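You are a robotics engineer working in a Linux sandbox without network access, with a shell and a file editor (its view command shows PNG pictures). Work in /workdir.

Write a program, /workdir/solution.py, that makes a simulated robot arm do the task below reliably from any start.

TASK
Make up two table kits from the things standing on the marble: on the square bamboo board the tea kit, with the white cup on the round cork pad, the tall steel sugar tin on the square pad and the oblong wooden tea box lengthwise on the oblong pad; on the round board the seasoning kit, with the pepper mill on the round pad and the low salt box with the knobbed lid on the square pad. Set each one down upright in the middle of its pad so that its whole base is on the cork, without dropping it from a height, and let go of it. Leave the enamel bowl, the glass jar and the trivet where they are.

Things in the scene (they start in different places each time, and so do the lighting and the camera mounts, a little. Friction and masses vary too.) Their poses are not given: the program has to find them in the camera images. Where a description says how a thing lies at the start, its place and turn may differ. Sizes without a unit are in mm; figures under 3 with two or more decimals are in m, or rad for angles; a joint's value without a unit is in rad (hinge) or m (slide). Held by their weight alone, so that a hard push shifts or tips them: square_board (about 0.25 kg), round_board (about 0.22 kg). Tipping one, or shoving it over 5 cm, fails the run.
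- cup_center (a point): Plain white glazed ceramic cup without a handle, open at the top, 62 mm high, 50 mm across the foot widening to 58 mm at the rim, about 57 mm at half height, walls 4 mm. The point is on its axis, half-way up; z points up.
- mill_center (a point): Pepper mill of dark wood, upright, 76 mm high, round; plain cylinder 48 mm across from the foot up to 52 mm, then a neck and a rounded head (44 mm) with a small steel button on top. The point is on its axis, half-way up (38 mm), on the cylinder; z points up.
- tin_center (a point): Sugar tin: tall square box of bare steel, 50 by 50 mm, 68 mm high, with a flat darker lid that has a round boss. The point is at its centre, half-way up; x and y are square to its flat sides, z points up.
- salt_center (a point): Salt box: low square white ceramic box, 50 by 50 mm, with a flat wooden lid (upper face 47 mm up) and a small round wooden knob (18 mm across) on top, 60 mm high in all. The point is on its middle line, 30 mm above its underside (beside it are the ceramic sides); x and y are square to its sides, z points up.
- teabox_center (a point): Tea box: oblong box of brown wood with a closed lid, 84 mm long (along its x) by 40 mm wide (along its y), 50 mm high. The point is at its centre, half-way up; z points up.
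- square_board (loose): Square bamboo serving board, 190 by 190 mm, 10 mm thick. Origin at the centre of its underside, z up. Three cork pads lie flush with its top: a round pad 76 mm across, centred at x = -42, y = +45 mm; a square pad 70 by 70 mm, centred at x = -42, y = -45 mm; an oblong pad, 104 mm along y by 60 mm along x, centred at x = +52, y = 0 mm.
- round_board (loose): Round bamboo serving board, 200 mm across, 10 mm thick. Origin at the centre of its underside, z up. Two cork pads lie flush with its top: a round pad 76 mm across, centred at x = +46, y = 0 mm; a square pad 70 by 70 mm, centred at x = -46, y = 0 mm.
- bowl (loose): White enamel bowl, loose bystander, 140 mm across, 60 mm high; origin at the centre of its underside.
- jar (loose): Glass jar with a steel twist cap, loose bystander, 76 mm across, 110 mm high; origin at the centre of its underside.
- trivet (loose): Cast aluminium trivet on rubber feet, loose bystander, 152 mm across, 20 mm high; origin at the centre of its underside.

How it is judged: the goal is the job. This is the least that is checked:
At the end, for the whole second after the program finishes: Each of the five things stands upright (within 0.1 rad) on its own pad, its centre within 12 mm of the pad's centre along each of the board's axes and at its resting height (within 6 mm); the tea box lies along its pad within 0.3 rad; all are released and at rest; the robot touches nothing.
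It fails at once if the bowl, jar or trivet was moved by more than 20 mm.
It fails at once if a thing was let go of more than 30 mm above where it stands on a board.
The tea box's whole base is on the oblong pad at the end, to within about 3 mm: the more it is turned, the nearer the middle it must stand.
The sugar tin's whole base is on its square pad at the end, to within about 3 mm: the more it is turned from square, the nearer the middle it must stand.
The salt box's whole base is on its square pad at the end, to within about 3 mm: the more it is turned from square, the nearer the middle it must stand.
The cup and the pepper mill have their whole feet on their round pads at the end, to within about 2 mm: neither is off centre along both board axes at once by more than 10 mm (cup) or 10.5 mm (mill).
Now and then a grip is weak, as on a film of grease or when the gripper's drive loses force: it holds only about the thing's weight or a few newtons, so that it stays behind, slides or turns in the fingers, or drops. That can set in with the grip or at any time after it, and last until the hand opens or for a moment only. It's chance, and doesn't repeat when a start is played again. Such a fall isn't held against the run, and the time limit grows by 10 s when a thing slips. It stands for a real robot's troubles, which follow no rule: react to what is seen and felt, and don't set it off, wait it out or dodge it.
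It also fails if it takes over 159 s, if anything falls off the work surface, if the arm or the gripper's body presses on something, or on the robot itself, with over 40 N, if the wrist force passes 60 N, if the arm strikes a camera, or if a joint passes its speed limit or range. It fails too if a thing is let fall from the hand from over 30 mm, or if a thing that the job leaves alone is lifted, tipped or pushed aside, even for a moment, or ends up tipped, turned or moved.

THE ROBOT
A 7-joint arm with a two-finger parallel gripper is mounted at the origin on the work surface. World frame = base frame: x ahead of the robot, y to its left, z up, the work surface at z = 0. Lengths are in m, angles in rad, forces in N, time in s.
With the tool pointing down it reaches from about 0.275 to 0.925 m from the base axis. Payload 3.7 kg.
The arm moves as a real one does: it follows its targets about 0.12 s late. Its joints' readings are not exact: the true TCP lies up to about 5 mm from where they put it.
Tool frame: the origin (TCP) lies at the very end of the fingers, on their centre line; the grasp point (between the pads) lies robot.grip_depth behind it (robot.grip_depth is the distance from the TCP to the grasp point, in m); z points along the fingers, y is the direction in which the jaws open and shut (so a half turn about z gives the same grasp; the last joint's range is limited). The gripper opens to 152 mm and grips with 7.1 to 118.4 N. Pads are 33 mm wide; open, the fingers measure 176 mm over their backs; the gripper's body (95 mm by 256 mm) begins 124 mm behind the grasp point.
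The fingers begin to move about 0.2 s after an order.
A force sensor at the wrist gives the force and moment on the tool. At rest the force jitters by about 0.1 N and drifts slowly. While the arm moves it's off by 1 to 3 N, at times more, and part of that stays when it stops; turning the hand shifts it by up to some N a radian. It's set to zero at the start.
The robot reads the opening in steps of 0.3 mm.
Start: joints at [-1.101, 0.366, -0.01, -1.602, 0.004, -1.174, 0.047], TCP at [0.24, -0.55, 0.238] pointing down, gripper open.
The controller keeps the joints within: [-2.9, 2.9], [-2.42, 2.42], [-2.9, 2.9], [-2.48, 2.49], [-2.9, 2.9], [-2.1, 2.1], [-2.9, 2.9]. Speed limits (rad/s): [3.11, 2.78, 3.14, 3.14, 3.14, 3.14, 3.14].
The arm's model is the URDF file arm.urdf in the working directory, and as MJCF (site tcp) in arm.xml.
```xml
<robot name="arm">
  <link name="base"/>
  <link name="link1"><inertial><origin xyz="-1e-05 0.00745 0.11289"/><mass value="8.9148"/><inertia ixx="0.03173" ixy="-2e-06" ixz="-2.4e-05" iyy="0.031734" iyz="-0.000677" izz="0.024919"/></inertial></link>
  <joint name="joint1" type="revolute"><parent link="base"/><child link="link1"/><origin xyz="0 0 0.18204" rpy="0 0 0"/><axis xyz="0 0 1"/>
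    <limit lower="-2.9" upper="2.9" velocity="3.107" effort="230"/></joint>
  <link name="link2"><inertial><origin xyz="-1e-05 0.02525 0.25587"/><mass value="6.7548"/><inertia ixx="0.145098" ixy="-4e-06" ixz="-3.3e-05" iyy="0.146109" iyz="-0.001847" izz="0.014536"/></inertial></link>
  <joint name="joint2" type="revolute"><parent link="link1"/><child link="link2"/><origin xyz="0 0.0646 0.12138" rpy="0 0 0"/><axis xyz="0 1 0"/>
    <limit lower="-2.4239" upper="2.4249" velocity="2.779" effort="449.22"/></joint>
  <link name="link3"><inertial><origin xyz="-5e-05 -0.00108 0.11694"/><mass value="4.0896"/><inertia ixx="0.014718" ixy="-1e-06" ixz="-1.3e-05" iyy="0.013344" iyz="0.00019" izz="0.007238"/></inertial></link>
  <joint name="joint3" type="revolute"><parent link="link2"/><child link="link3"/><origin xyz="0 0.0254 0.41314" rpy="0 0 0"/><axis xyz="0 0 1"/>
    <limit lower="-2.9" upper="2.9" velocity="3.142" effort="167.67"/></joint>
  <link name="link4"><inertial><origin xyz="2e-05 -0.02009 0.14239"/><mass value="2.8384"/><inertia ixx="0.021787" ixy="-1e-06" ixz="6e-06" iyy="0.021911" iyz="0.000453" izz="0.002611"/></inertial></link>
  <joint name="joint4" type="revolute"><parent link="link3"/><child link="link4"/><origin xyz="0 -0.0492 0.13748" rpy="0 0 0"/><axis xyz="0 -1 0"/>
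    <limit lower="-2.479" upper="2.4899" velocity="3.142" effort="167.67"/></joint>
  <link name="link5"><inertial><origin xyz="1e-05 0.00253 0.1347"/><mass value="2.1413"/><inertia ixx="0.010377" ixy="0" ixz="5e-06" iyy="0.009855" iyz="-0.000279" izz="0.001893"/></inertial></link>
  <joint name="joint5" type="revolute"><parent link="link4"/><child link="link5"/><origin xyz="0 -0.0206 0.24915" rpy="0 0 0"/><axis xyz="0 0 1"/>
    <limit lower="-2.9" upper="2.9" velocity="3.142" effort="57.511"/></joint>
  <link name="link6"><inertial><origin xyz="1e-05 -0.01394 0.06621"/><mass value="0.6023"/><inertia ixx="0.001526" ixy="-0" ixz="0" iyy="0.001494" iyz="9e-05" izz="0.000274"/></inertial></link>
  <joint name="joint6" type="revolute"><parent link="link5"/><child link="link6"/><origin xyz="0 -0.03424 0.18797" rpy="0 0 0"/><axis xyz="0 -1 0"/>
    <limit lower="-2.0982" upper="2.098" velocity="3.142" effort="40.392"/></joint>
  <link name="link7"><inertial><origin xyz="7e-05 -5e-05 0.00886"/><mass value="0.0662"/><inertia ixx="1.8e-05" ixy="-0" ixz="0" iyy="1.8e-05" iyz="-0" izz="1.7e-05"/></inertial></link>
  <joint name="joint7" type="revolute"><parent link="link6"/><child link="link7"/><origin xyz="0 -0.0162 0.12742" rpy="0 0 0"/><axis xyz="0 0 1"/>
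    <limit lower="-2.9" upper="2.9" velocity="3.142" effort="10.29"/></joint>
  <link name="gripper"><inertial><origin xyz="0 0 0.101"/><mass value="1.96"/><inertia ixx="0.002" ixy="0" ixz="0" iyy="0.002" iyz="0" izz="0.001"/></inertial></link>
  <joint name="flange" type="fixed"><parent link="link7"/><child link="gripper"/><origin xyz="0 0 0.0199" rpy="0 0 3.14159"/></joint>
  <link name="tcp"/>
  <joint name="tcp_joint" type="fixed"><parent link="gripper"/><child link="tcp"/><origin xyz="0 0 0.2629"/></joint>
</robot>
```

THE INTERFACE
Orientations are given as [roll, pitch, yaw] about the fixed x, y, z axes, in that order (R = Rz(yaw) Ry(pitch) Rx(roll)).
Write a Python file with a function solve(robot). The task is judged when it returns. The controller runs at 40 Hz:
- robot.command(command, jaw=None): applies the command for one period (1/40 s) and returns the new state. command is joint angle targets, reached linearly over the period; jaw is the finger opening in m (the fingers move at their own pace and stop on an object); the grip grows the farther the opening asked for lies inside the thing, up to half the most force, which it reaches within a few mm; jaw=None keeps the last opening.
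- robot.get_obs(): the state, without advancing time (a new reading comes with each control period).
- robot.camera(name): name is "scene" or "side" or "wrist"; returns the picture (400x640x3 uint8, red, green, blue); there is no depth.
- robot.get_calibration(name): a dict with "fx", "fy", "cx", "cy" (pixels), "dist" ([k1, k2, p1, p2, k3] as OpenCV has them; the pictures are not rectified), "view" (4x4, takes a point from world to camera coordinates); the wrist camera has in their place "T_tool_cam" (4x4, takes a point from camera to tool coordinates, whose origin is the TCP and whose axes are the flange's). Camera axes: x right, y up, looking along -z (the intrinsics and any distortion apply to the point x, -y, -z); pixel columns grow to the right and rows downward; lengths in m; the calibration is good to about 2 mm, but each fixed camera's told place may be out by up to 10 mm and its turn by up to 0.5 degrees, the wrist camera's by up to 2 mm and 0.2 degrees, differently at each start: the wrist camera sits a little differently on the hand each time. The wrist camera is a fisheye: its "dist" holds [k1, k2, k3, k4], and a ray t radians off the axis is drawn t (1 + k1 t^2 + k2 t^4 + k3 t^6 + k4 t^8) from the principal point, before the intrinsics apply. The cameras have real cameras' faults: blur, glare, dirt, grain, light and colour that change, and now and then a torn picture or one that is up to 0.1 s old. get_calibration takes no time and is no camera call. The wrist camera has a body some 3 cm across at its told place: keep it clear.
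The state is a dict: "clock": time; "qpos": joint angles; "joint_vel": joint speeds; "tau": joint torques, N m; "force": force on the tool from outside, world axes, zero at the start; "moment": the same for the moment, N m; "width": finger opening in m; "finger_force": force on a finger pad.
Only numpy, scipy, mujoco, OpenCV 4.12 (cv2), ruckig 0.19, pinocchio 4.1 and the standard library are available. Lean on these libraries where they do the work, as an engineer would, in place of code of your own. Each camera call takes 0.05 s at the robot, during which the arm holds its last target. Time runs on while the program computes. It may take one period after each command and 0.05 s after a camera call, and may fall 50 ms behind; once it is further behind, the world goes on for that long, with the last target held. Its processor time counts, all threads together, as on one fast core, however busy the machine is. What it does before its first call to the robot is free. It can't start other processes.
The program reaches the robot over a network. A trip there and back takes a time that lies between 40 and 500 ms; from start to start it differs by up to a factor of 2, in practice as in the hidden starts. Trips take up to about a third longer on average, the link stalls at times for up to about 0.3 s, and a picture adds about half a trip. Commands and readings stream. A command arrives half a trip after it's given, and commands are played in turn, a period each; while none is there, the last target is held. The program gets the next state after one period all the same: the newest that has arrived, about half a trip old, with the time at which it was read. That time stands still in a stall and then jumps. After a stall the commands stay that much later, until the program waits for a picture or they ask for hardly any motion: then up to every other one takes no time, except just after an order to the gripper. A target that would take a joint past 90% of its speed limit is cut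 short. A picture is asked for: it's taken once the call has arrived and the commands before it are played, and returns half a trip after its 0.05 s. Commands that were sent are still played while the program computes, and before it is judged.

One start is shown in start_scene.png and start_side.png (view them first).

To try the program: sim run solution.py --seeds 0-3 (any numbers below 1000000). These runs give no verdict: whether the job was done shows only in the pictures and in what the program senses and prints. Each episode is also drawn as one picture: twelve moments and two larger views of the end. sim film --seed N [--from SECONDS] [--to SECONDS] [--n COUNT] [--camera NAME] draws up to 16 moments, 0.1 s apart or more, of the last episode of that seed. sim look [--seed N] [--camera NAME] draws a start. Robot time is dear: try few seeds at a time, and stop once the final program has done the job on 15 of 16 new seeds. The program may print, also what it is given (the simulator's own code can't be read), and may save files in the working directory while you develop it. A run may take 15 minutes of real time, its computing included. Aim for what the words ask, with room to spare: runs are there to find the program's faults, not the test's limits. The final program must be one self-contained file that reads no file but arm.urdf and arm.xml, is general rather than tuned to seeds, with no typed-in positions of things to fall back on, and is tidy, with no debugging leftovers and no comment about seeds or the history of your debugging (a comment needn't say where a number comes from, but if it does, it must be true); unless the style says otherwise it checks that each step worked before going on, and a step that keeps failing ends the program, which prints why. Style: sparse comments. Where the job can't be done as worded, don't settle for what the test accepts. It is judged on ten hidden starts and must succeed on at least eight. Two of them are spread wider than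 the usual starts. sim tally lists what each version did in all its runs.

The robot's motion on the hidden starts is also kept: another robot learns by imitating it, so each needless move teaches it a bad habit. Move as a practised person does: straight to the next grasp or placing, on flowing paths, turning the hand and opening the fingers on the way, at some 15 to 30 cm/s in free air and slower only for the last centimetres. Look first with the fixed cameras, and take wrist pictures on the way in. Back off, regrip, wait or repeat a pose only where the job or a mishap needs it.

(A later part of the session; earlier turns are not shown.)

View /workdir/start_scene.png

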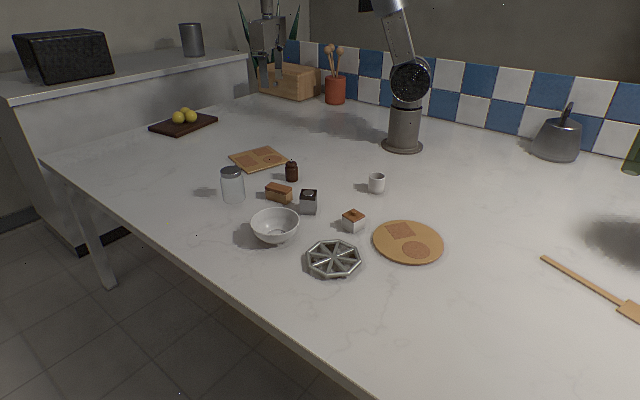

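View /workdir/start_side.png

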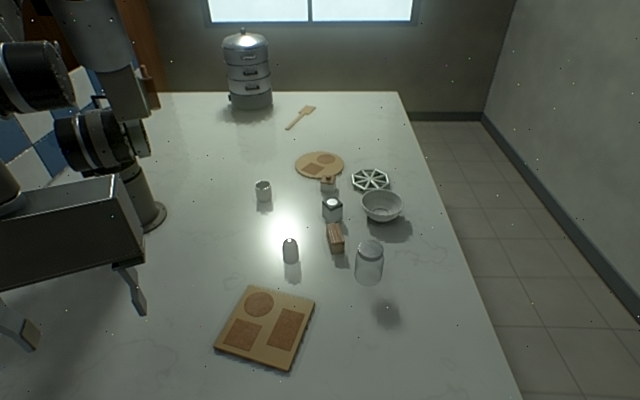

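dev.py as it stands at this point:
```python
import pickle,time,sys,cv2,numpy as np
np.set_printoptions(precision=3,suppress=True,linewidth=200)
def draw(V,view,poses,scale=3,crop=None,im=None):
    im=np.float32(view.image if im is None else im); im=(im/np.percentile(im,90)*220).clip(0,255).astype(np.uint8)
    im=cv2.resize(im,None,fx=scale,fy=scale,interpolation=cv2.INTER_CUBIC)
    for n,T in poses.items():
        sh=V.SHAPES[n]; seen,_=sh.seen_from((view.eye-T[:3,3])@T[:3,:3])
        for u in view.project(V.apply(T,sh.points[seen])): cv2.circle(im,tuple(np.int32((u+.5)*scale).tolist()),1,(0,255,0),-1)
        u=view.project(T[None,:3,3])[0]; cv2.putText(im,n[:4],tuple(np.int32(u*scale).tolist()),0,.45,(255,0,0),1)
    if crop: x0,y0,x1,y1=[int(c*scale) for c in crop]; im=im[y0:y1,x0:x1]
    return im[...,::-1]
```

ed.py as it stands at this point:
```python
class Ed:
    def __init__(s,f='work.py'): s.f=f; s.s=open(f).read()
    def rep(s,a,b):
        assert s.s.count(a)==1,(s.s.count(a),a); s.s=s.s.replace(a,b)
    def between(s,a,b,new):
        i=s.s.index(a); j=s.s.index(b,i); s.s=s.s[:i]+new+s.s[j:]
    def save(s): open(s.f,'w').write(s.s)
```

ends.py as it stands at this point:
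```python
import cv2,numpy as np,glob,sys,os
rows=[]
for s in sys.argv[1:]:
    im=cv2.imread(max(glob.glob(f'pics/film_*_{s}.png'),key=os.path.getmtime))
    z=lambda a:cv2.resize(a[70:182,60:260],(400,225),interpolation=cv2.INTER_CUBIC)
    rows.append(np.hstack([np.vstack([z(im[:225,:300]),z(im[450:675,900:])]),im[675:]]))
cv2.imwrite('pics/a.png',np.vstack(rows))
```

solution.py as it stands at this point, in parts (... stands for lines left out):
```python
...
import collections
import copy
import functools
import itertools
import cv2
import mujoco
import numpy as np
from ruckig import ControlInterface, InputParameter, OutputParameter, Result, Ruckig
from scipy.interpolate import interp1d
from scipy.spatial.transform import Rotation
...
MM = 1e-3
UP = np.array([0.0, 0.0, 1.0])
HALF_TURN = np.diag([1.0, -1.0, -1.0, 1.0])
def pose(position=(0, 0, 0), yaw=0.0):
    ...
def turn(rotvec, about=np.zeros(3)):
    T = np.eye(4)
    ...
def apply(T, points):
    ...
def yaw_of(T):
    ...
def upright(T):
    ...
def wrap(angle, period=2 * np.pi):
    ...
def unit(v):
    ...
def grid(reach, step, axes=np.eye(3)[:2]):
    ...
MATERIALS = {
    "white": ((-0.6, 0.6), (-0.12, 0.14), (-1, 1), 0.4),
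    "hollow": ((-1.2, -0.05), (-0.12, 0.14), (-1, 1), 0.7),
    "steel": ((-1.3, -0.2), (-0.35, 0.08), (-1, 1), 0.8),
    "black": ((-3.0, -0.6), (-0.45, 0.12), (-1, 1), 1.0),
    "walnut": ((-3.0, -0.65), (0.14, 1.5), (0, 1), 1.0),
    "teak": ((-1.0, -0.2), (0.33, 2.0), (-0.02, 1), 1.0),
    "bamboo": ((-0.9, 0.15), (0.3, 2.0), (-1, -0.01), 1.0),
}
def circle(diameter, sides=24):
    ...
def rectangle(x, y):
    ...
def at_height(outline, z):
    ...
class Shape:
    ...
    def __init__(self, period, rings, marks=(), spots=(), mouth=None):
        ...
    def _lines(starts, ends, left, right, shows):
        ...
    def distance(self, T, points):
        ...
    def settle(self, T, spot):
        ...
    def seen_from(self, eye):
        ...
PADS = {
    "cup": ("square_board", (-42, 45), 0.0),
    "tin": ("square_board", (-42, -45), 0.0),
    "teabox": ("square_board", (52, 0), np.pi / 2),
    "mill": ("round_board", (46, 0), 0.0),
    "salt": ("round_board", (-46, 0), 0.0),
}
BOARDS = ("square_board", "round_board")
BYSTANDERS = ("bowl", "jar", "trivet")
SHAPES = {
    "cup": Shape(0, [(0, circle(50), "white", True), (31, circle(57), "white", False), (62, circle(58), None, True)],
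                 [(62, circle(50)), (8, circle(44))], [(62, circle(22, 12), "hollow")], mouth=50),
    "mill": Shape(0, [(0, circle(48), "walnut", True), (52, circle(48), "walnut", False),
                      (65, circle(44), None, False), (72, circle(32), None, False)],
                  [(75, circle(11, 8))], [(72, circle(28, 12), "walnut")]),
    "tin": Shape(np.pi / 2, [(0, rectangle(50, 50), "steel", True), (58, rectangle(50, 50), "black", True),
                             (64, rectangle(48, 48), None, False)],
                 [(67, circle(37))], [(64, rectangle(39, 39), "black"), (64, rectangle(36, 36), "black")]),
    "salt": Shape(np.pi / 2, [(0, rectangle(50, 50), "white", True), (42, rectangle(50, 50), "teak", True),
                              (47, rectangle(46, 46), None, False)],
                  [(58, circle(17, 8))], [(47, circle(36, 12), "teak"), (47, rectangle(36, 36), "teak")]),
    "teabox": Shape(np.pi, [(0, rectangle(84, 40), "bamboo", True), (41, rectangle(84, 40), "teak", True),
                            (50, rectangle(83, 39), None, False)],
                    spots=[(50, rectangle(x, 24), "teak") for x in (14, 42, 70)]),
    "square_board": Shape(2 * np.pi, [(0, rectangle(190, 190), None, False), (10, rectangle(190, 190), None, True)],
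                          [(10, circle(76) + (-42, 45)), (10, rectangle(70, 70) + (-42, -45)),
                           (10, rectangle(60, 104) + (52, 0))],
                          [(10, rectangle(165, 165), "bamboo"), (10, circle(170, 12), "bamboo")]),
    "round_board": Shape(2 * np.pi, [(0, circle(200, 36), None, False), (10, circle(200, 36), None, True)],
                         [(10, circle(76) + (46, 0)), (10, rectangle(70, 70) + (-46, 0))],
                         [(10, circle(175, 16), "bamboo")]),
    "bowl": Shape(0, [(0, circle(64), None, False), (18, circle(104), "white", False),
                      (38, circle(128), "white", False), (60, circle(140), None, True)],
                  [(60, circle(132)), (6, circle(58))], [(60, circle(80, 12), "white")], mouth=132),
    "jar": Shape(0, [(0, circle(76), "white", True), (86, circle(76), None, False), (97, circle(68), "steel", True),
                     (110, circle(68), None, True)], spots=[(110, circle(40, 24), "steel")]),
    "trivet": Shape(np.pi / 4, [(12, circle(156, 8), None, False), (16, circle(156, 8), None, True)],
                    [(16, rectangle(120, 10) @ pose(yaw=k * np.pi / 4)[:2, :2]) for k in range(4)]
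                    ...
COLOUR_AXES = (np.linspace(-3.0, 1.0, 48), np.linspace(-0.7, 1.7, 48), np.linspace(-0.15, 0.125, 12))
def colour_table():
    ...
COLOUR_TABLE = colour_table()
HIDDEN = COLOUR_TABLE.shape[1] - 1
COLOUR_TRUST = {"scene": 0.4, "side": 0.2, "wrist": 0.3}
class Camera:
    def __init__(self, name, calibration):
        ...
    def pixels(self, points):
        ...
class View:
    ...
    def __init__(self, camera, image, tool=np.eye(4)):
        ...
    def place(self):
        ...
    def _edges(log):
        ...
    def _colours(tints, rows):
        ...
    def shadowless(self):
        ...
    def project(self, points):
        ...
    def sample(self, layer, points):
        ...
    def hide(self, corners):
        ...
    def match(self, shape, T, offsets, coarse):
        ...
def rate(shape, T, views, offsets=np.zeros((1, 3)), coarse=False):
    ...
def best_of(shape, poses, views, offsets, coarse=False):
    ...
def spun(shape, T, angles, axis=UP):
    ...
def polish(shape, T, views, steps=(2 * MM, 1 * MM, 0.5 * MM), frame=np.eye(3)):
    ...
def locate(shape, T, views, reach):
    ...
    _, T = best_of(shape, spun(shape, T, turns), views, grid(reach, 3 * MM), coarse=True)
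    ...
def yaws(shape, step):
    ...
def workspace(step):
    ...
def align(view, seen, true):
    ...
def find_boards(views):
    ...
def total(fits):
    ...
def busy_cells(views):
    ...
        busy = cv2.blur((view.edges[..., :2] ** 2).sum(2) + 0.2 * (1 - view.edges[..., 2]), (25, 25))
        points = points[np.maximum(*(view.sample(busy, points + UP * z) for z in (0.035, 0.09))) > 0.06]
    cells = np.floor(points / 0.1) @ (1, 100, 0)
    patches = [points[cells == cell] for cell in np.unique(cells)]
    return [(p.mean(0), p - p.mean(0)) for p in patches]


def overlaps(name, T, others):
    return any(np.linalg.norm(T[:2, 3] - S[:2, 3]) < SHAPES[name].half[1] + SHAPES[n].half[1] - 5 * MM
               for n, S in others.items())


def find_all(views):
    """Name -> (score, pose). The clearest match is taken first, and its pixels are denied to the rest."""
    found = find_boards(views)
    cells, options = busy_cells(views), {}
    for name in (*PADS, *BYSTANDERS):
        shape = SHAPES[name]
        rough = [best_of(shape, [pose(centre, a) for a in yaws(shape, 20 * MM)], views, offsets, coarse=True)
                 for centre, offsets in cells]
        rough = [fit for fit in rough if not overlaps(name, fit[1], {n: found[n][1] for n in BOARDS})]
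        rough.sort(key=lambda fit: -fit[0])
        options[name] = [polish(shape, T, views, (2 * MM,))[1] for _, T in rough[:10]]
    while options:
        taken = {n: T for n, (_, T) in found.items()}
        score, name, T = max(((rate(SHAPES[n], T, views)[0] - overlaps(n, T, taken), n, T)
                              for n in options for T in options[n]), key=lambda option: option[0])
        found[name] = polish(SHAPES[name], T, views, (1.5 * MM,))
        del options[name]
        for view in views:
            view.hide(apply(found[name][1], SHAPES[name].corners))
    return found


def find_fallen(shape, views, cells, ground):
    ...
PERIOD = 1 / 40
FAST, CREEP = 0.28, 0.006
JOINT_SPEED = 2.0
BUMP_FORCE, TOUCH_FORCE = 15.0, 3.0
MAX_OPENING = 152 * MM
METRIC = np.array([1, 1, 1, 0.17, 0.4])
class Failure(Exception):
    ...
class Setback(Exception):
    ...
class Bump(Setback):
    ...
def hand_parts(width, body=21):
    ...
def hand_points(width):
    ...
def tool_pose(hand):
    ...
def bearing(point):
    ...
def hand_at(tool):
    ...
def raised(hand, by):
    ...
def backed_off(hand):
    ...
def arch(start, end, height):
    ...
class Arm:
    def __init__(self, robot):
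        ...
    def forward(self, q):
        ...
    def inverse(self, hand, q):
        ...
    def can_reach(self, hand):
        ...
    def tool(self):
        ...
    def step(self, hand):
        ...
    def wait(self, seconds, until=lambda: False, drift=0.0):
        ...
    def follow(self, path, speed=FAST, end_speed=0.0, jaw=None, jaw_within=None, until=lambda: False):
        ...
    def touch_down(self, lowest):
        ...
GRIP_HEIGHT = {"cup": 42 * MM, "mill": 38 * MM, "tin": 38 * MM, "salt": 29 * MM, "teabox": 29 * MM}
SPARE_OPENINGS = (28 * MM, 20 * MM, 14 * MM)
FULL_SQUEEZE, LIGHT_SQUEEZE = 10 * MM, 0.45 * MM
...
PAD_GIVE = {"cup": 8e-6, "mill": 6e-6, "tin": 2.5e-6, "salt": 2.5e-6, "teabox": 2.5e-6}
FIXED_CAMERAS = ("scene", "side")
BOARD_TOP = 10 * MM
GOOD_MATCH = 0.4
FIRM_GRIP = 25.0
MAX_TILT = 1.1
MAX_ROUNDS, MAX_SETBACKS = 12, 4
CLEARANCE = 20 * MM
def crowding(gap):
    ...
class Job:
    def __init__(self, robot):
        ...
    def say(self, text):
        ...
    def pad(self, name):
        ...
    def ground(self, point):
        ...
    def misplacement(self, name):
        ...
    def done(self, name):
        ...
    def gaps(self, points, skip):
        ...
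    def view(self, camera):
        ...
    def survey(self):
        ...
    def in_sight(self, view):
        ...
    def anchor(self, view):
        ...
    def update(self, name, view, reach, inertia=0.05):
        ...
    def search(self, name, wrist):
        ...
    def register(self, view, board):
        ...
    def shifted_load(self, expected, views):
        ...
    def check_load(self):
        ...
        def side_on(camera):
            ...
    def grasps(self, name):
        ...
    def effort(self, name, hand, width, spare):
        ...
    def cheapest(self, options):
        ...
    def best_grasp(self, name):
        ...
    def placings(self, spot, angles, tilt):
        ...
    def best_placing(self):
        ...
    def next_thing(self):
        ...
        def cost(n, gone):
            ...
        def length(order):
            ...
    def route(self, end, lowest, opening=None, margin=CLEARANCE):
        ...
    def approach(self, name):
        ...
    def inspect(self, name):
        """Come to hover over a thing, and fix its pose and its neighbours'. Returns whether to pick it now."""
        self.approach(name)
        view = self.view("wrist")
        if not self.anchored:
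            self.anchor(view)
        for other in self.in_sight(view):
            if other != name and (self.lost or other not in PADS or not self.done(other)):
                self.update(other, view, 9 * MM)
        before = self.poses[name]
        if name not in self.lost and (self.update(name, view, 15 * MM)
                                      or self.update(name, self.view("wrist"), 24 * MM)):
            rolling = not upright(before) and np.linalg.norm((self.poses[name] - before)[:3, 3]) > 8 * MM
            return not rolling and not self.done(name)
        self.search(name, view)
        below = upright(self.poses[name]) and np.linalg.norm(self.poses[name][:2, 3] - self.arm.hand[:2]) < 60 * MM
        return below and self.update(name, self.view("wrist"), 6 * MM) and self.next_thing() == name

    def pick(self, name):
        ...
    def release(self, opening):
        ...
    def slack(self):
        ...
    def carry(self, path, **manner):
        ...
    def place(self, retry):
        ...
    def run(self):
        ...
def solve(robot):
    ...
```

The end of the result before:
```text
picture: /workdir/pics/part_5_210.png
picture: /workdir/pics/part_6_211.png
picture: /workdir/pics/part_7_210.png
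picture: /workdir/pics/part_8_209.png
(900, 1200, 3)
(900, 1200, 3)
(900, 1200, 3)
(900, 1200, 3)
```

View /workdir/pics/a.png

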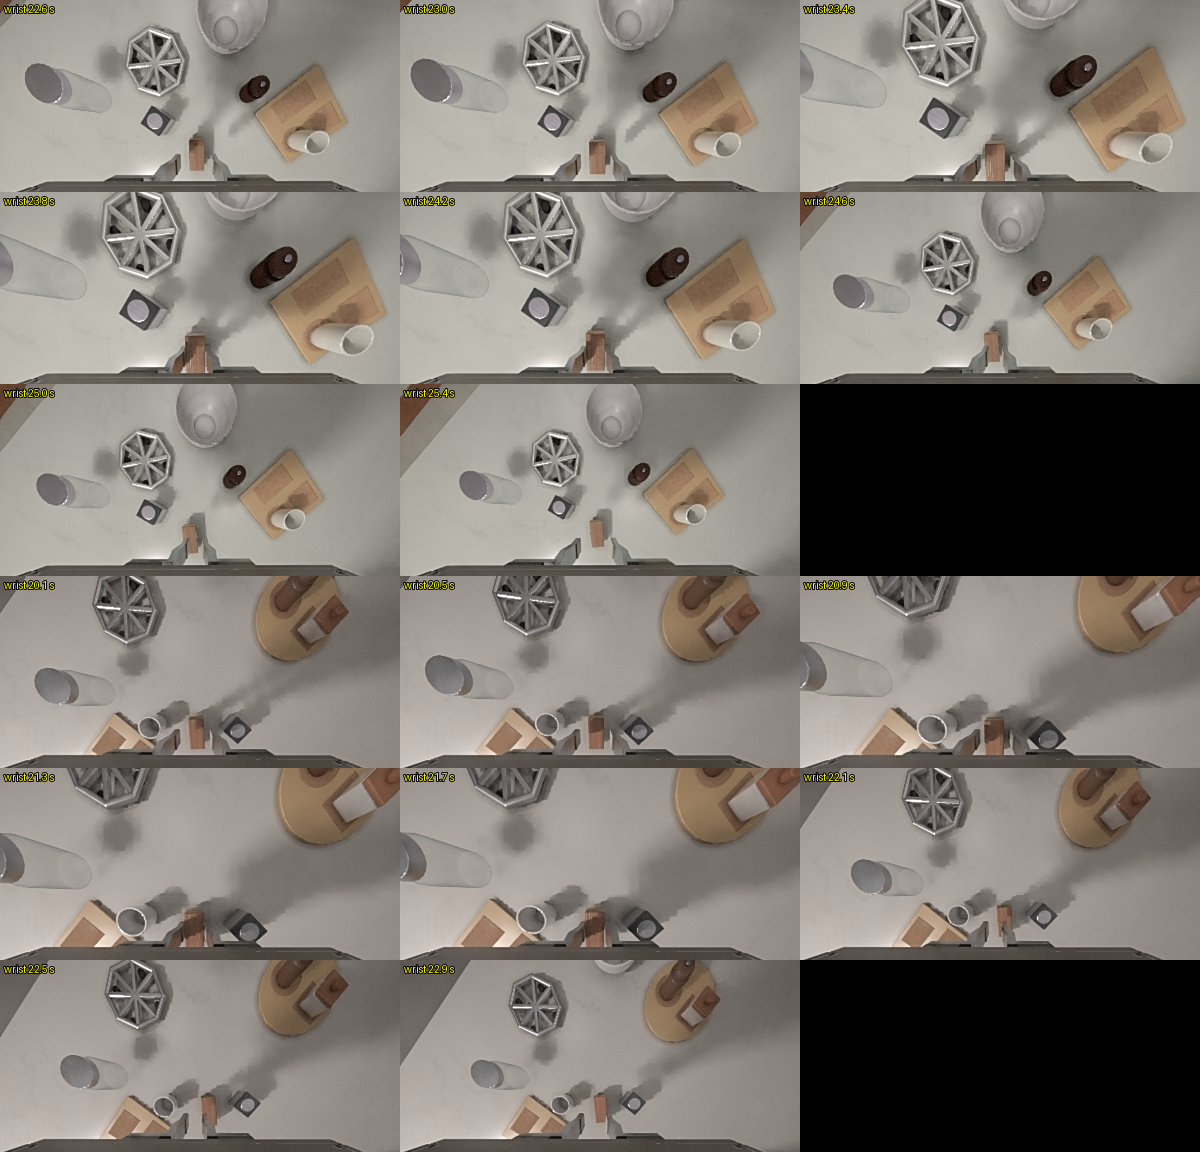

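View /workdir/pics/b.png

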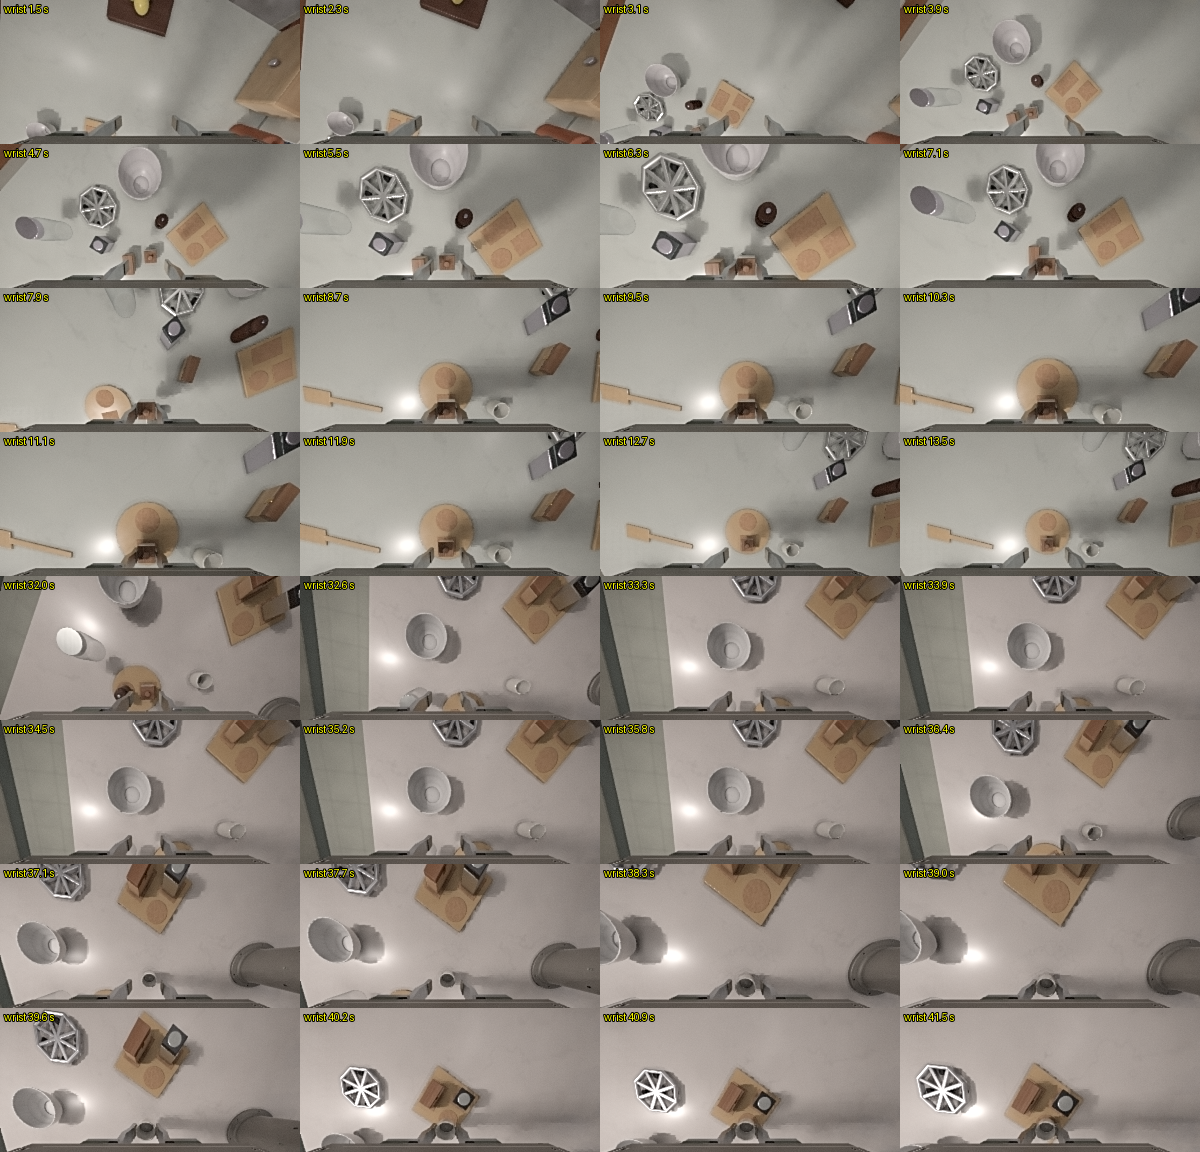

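```bash
cd /workdir && cat t2.py | head -40; sim look --seed 209 --camera scene; sim look --seed 209 --camera side
```

```text
from dev import *
import work as V
from work import *
from multiprocessing import Pool
L=pickle.load(open('data/looks.pkl','rb'))
def f(s):
    d=L[s]
    t=time.process_time()
    views=[View(Camera(c,d['cal'][c]),im) for c,im,_,_ in d['shots'][:2]]
    c=busy_cells(views)
    F=find_all(views); t=time.process_time()-t
    P={n:T for n,(_,T) in F.items()}
    im=draw(V,views[0],P,1.5,(180,125,500,300),d["shots"][0][1]).copy(); cv2.putText(im,str(s),(5,20),0,.7,(0,0,0),2)
    return f'{s} t{t:.2f} cells {len(c)} {sum(len(o) for _,o in c)} '+' '.join(f'{n[:4]} {F[n][0]:.2f}' for n in SHAPES),im,P
R=Pool(4).map(f,range(60))
old=pickle.load(open("data/found.pkl","rb"))
for r,o in zip(R,old):
    bad=[n for n in o if np.linalg.norm(o[n][:2,3]-r[2][n][:2,3])>.012 or (SHAPES[n].period and n!="trivet" and abs(wrap(yaw_of(o[n])-yaw_of(r[2][n]),SHAPES[n].period))>.25)]
    if bad or min(map(float,r[0].split()[6::2]))<.38: print(r[0],bad)
print([r[0].split()[1] for r in R[:8]])
for k in range(3): cv2.imwrite(f'pics/a{k}.png',np.vstack([np.hstack([r[1] for r in R[k*20+i*4:k*20+i*4+4]]) for i in range(5)]))
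picture: /workdir/pics/look_136.png
picture: /workdir/pics/look_137.png
```

```bash
cd /workdir && python3 - <<'E'
import cv2,numpy as np
a=cv2.imread('pics/look_136.png');b=cv2.imread('pics/look_137.png');print(a.shape)
h,w=a.shape[:2]
c=lambda im,x0,y0,x1,y1:cv2.resize(im[int(y0*h):int(y1*h),int(x0*w):int(x1*w)],(800,600),interpolation=cv2.INTER_CUBIC)
cv2.imwrite('pics/a.png',np.hstack([c(a,.28,.3,.72,.8),c(b,.25,.3,.75,.9)]))
E
```

View /workdir/pics/a.png

```text
(400, 640, 3)
```

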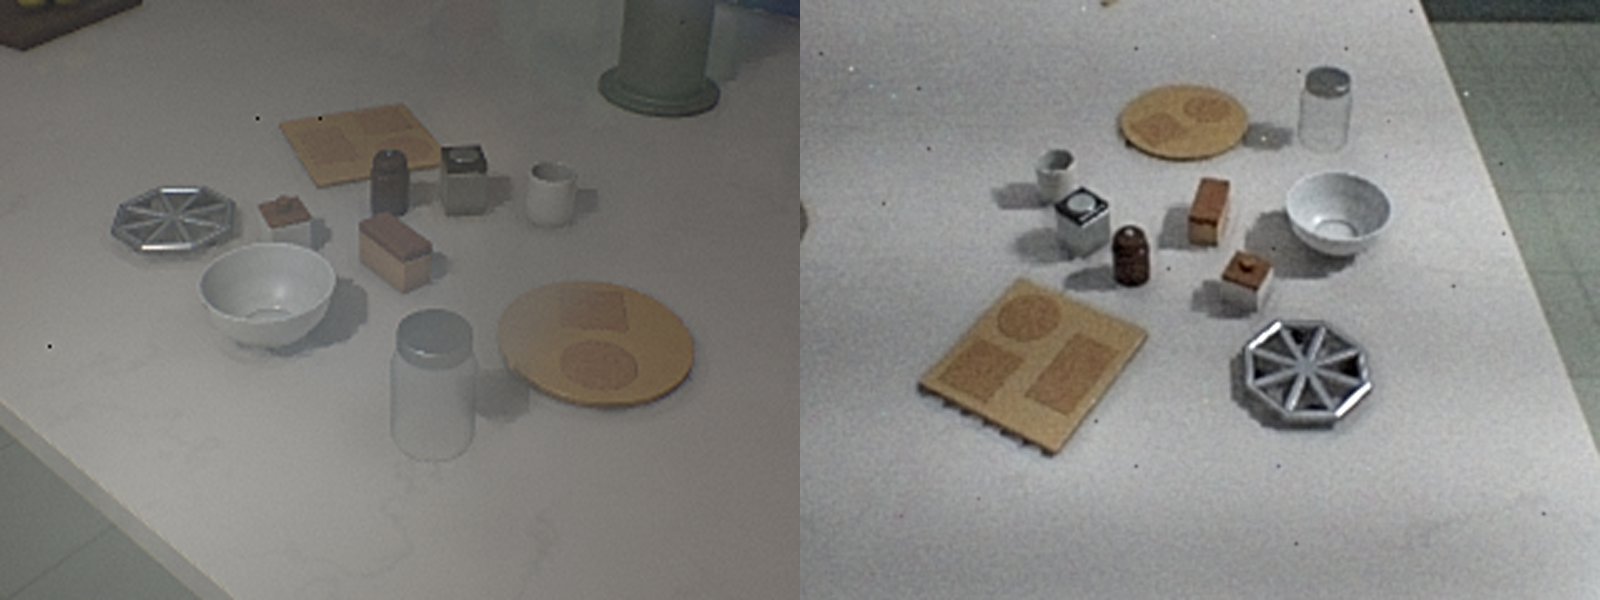

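```bash
cd /workdir && cat > snap2.py <<'E'
import pickle
def solve(r):
    pickle.dump({'cal':{n:r.get_calibration(n) for n in ('scene','side')},'shots':[(n,r.camera(n),None,0) for _ in range(4) for n in ('scene','side')]},open('data/s209.pkl','wb'))
E
sim run snap2.py --seeds 209 | head -1; cat > t9.py <<'E'
from dev import *
import work as V
from work import *
d=pickle.load(open('data/s209.pkl','rb')); ims=[]
for k in range(4):
    mk=lambda:[View(Camera(c,d['cal'][c]),im) for c,im,_,_ in d['shots'][2*k:2*k+2]]
    views=mk(); F=find_all(views)
    print(' '.join(f'{n[:4]} {F[n][0]:.2f}' for n in SHAPES),F['cup'][1][:2,3].round(3),F['jar'][1][:2,3].round(3))
    views=mk(); find_boards(views)
    for n in('cup','jar'):
        p=F[n][1][None,:3,3]
        print('  ',n,[round(float(max(v.sample(cv2.blur((v.edges[..., :2] ** 2).sum(2),(25,25)),p+UP*z)[0] for z in(.035,.09))),3) for v in views])
    ims.append(np.hstack([s[1] for s in d['shots'][2*k:2*k+2]]))
cv2.imwrite('pics/a.png',np.vstack(ims[:2])[...,::-1])
E
python3 t9.py
```

```text
seed 209: ran (2.43 s)
cup 0.26 mill 0.53 tin 0.60 salt 0.42 teab 0.55 squa 0.68 roun 0.79 bowl 0.54 jar 0.64 triv 0.52 [0.726 0.141] [0.81  0.222]
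   cup [0.163, 0.153]
   jar [0.113, 0.166]
cup 0.27 mill 0.51 tin 0.59 salt 0.39 teab 0.56 squa 0.69 roun 0.78 bowl 0.53 jar 0.65 triv 0.51 [0.726 0.143] [0.81  0.222]
   cup [0.166, 0.154]
   jar [0.109, 0.162]
cup 0.44 mill 0.52 tin 0.60 salt 0.40 teab 0.57 squa 0.69 roun 0.78 bowl 0.54 jar 0.67 triv 0.53 [0.424 0.09 ] [0.81  0.222]
   cup [0.179, 0.174]
   jar [0.11, 0.163]
cup 0.27 mill 0.52 tin 0.62 salt 0.40 teab 0.57 squa 0.68 roun 0.79 bowl 0.53 jar 0.67 triv 0.53 [0.725 0.142] [0.81  0.222]
   cup [0.168, 0.147]
   jar [0.114, 0.167]
```

```bash
cd /workdir && cat > t9.py <<'E'
from dev import *
import work as V
from work import *
d=pickle.load(open('data/s209.pkl','rb')); ims=[]
for k in range(4):
    views=[View(Camera(c,d['cal'][c]),im) for c,im,_,_ in d['shots'][2*k:2*k+2]]
    found=find_boards(views); cells=busy_cells(views); shape=SHAPES['cup']
    rough = [best_of(shape, [pose(centre, a) for a in yaws(shape, 20 * MM)], views, offsets, coarse=True) for centre, offsets in cells]
    rough = [fit for fit in rough if not overlaps('cup', fit[1], {n: found[n][1] for n in BOARDS})]
    rough.sort(key=lambda fit: -fit[0])
    print([(round(float(s),2),*(T[:2,3]*1e3).astype(int).tolist(),round(float(polish(shape,T,views,(2*MM,))[0]),2)) for s,T in rough[:16]])
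    for v in views: s,T=locate(shape,pose((.424,.09,0)),[v],.015); print('  ',v.camera.name,round(s,2),T[:2,3].round(3))
    F=find_all([View(Camera(c,d['cal'][c]),im) for c,im,_,_ in d['shots'][2*k:2*k+2]])
    if k==2:
        P={n:T for n,(_,T) in F.items()}
        cv2.imwrite('pics/a.png',np.hstack([draw(V,views[0],P,2.5,(170,120,470,360),d["shots"][4][1]),draw(V,views[1],P,2.5,(170,120,470,360),d["shots"][5][1])]))
E
python3 t9.py
```

View /workdir/pics/a.png

```text
[(0.47, 474, -5, 0.41), (0.43, 474, 0, 0.41), (0.35, 780, -258, 0.32), (0.34, 726, 144, 0.31), (0.34, 822, 222, 0.31), (0.31, 702, -78, 0.28), (0.31, 750, -180, 0.27), (0.3, 534, -72, 0.26), (0.3, 630, -60, 0.27), (0.29, 834, 306, 0.29), (0.29, 690, -270, 0.25), (0.29, 677, -126, 0.25), (0.27, 798, 36, 0.23), (0.26, 551, 60, 0.24), (0.26, 809, -144, 0.25), (0.26, 846, 12, 0.24)]
   scene 0.54 [0.423 0.09 ]
   side 0.28 [0.422 0.089]
[(0.47, 474, -5, 0.42), (0.44, 480, 0, 0.42), (0.35, 780, -252, 0.31), (0.35, 822, 222, 0.31), (0.34, 726, 144, 0.32), (0.31, 834, 306, 0.31), (0.3, 750, -162, 0.26), (0.3, 702, -78, 0.26), (0.28, 630, -60, 0.26), (0.28, 798, 36, 0.25), (0.28, 690, -270, 0.25), (0.28, 677, -120, 0.24), (0.26, 534, -72, 0.24), (0.26, 804, -204, 0.26), (0.26, 809, -144, 0.24), (0.26, 846, 12, 0.23)]
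   scene 0.54 [0.424 0.09 ]
   side 0.29 [0.42 0.09]
[(0.48, 474, -5, 0.42), (0.43, 425, 90, 0.41), (0.35, 780, -252, 0.31), (0.34, 822, 222, 0.31), (0.34, 726, 144, 0.31), (0.31, 702, -84, 0.28), (0.3, 750, -162, 0.26), (0.3, 618, -60, 0.28), (0.29, 828, 306, 0.28), (0.28, 677, -120, 0.25), (0.28, 534, -72, 0.25), (0.28, 551, 60, 0.25), (0.28, 690, -270, 0.24), (0.27, 846, 12, 0.24), (0.27, 798, 36, 0.24), (0.27, 431, 102, 0.34)]
   scene 0.54 [0.424 0.09 ]
   side 0.3 [0.422 0.088]
[(0.47, 474, -5, 0.42), (0.44, 480, 0, 0.42), (0.35, 780, -252, 0.31), (0.34, 822, 222, 0.32), (0.34, 726, 144, 0.32), (0.32, 702, -78, 0.29), (0.31, 750, -162, 0.27), (0.31, 630, -60, 0.28), (0.29, 828, 306, 0.29), (0.29, 690, -270, 0.25), (0.28, 677, -120, 0.26), (0.28, 798, 36, 0.25), (0.27, 809, -144, 0.24), (0.27, 534, -72, 0.23), (0.27, 804, -210, 0.27), (0.27, 431, 102, 0.34)]
   scene 0.54 [0.424 0.09 ]
   side 0.29 [0.422 0.092]
```

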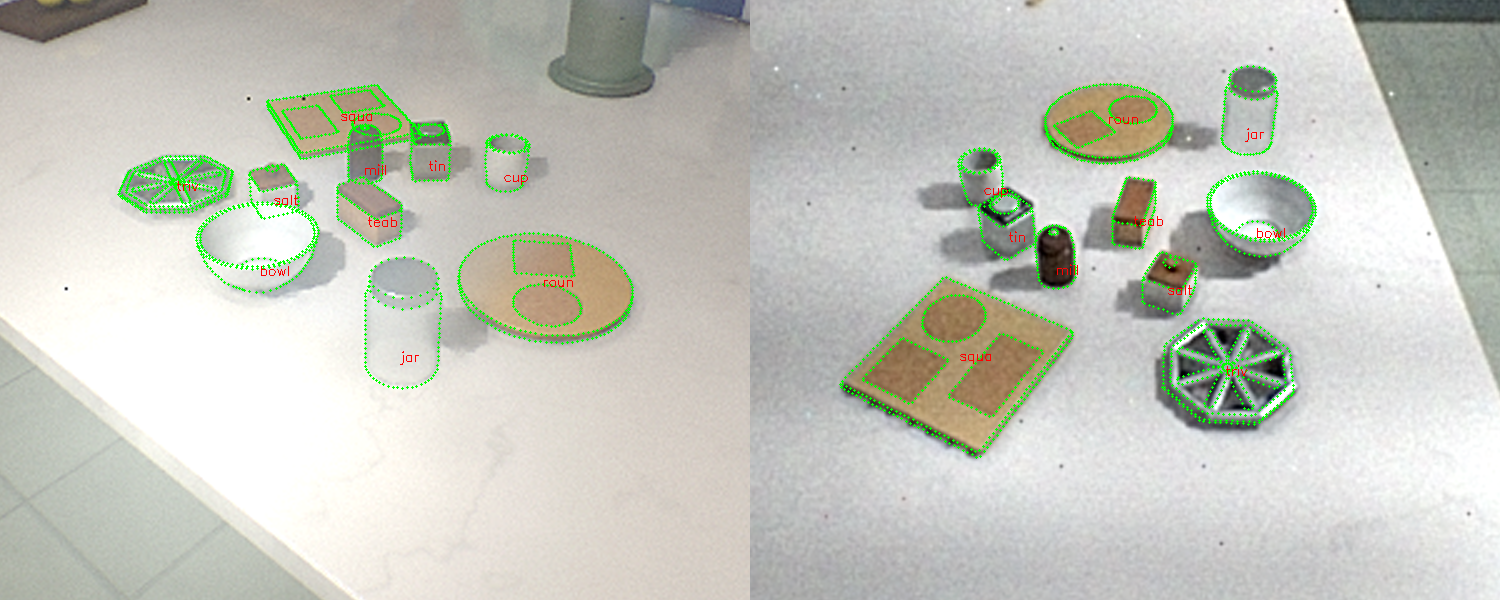

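```bash
cd /workdir && python3 - <<'E' || exit
from ed import Ed
e=Ed()
s=open('work.py').read()
a=s.index('    found = find_boards(views)\n    cells, options'); b=s.index('        found[name] = polish(SHAPES[name], T, views, (1.5 * MM,))')
e.rep(s[a:b],'''    found, cells = find_boards(views), busy_cells(views)

    def candidates(name):
        shape = SHAPES[name]
        rough = [best_of(shape, [pose(centre, a) for a in yaws(shape, 20 * MM)], views, offsets, coarse=True)
                 for centre, offsets in cells]
        rough = sorted((fit for fit in rough if not overlaps(name, fit[1], found)), key=lambda fit: -fit[0])
        return [polish(shape, T, views, (2 * MM,))[1] for _, T in rough[:10]]

    def clearest():
        return max(((rate(SHAPES[n], T, views)[0] - overlaps(n, T, found), n, T) for n in options for T in options[n]),
                   key=lambda option: option[0])

    options = {name: candidates(name) for name in (*PADS, *BYSTANDERS)}
    while options:
        score, name, T = clearest()
        if score < 0.45:
            # A neighbour, hidden by now, may have outscored it in its own patch.
            options[name] += candidates(name)
            _, name, T = clearest()
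''')
e.rep("def overlaps(name, T, others):","def overlaps(name, T, found):")
e.rep("               for n, S in others.items())","               for n, (_, S) in found.items())")
e.rep('''            return not rolling and not self.done(name)
''','''            return not rolling and not self.done(name)
        if name not in self.lost:
            self.say(f"{name}: it is not where it was seen")
''')
e.save()
E
grep -n 'overlaps' work.py
cat > t9.py <<'E'
from dev import *
from work import *
d=pickle.load(open('data/s209.pkl','rb'))
for k in range(4):
    F=find_all([View(Camera(c,d['cal'][c]),im) for c,im,_,_ in d['shots'][2*k:2*k+2]])
    print(' '.join(f'{n[:4]} {F[n][0]:.2f}' for n in SHAPES),F['cup'][1][:2,3].round(3))
E
python3 t9.py; python3 t2.py; grep -v '# DEV$' work.py > solution.py; awk 'length>120{print FNR}' solution.py
```

```text
423:def overlaps(name, T, found):
436:        rough = sorted((fit for fit in rough if not overlaps(name, fit[1], found)), key=lambda fit: -fit[0])
440:        return max(((rate(SHAPES[n], T, views)[0] - overlaps(n, T, found), n, T) for n in options for T in options[n]),
cup 0.43 mill 0.53 tin 0.60 salt 0.42 teab 0.55 squa 0.68 roun 0.79 bowl 0.54 jar 0.64 triv 0.52 [0.422 0.09 ]
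cup 0.43 mill 0.51 tin 0.59 salt 0.39 teab 0.56 squa 0.69 roun 0.78 bowl 0.53 jar 0.65 triv 0.51 [0.422 0.09 ]
cup 0.44 mill 0.52 tin 0.60 salt 0.40 teab 0.57 squa 0.69 roun 0.78 bowl 0.54 jar 0.67 triv 0.53 [0.424 0.09 ]
cup 0.42 mill 0.52 tin 0.62 salt 0.40 teab 0.57 squa 0.68 roun 0.79 bowl 0.53 jar 0.67 triv 0.53 [0.424 0.09 ]
1 t1.79 cells 57 9765 cup 0.36 mill 0.48 tin 0.50 salt 0.53 teab 0.54 squa 0.60 roun 0.55 bowl 0.46 jar 0.50 triv 0.41 []
14 t2.00 cells 51 8571 cup 0.45 mill 0.62 tin 0.55 salt 0.51 teab 0.54 squa 0.71 roun 0.56 bowl 0.41 jar 0.39 triv 0.41 ['jar']
27 t1.62 cells 70 9978 cup 0.52 mill 0.69 tin 0.71 salt 0.58 teab 0.66 squa 0.83 roun 0.83 bowl 0.59 jar 0.72 triv 0.49 ['trivet']
46 t1.87 cells 64 9997 cup 0.41 mill 0.67 tin 0.54 salt 0.47 teab 0.63 squa 0.63 roun 0.63 bowl 0.37 jar 0.44 triv 0.44 []
50 t1.43 cells 66 9793 cup 0.55 mill 0.34 tin 0.67 salt 0.50 teab 0.70 squa 0.79 roun 0.88 bowl 0.59 jar 0.64 triv 0.49 []
['t1.42', 't1.79', 't1.85', 't1.41', 't1.52', 't1.39', 't1.75', 't1.54']
```

```bash
cd /workdir && md5sum solution.py && sim run solution.py --seeds 300-303 | tee data/final_4.txt; python3 ends.py 300 301 302 303
```

View /workdir/pics/a.png

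```text
d1581ce02fffc2b1cc26cd2e833bc727  solution.py
seed 300: ran (48.93 s, 2.41 s of it while the program computed)
  peaks (forces smoothed over 0.04 s; joint_speed as a share of its limit): {'wrist_N': 5.03, 'joint_speed': 0.32}
  printed:
      7.0 s  teabox: it slipped out of the fingers
     16.1 s  tin: on its pad, off by -0.2, 0.1 mm and -0.00 rad
     23.9 s  salt: on its pad, off by 1.1, 0.1 mm and 0.01 rad
     31.2 s  cup: on its pad, off by 1.2, -0.5 mm and 0.00 rad
     38.3 s  teabox: on its pad, off by -2.2, 0.4 mm and -0.01 rad
     46.7 s  mill: on its pad, off by 2.3, 0.3 mm and 0.00 rad
     47.6 s  both kits are made up
seed 301: ran (42.18 s, 1.77 s of it while the program computed)
  peaks (forces smoothed over 0.04 s; joint_speed as a share of its limit): {'wrist_N': 12.51, 'joint_speed': 0.18}
  printed:
      9.0 s  cup: on its pad, off by 0.1, -0.9 mm and 0.00 rad
     16.5 s  tin: on its pad, off by 1.4, -0.8 mm and -0.03 rad
     23.0 s  teabox: on its pad, off by -1.1, 0.5 mm and -0.00 rad
     30.8 s  salt: on its pad, off by 0.0, 0.2 mm and 0.01 rad
     40.0 s  mill: on its pad, off by -0.8, -1.5 mm and 0.00 rad
     40.8 s  both kits are made up
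seed 302: ran (43.08 s, 2.07 s of it while the program computed)
  peaks (forces smoothed over 0.04 s; joint_speed as a share of its limit): {'wrist_N': 4.25, 'joint_speed': 0.36}
  printed:
      9.5 s  salt: on its pad, off by 1.5, 0.1 mm and 0.01 rad
     17.5 s  tin: on its pad, off by 2.7, 1.7 mm and 0.01 rad
     25.7 s  teabox: on its pad, off by 0.6, 0.0 mm and -0.00 rad
     33.9 s  mill: on its pad, off by 0.8, -0.9 mm and 0.00 rad
     40.9 s  cup: on its pad, off by 1.4, -1.3 mm and 0.00 rad
     41.7 s  both kits are made up
seed 303: ran (47.88 s, 2.23 s of it while the program computed)
  peaks (forces smoothed over 0.04 s; joint_speed as a share of its limit): {'wrist_N': 20.74, 'joint_speed': 0.24}
  printed:
     10.1 s  mill: on its pad, off by -2.0, -1.8 mm and 0.00 rad
     17.9 s  tin: on its pad, off by 2.0, 0.7 mm and -0.00 rad
     27.1 s  salt: on its pad, off by 1.3, -0.3 mm and -0.01 rad
     31.1 s  cup: it slipped out of the fingers
     38.5 s  cup: on its pad, off by 0.9, -0.5 mm and 0.00 rad
     45.6 s  teabox: on its pad, off by -1.0, 1.0 mm and 0.00 rad
     46.5 s  both kits are made up
seed 300 drawn, picture: /workdir/pics/film_67_300.png
seed 301 drawn, picture: /workdir/pics/film_67_301.png
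seed 302 drawn, picture: /workdir/pics/film_67_302.png
seed 303 drawn, picture: /workdir/pics/film_67_303.png
4 run
```

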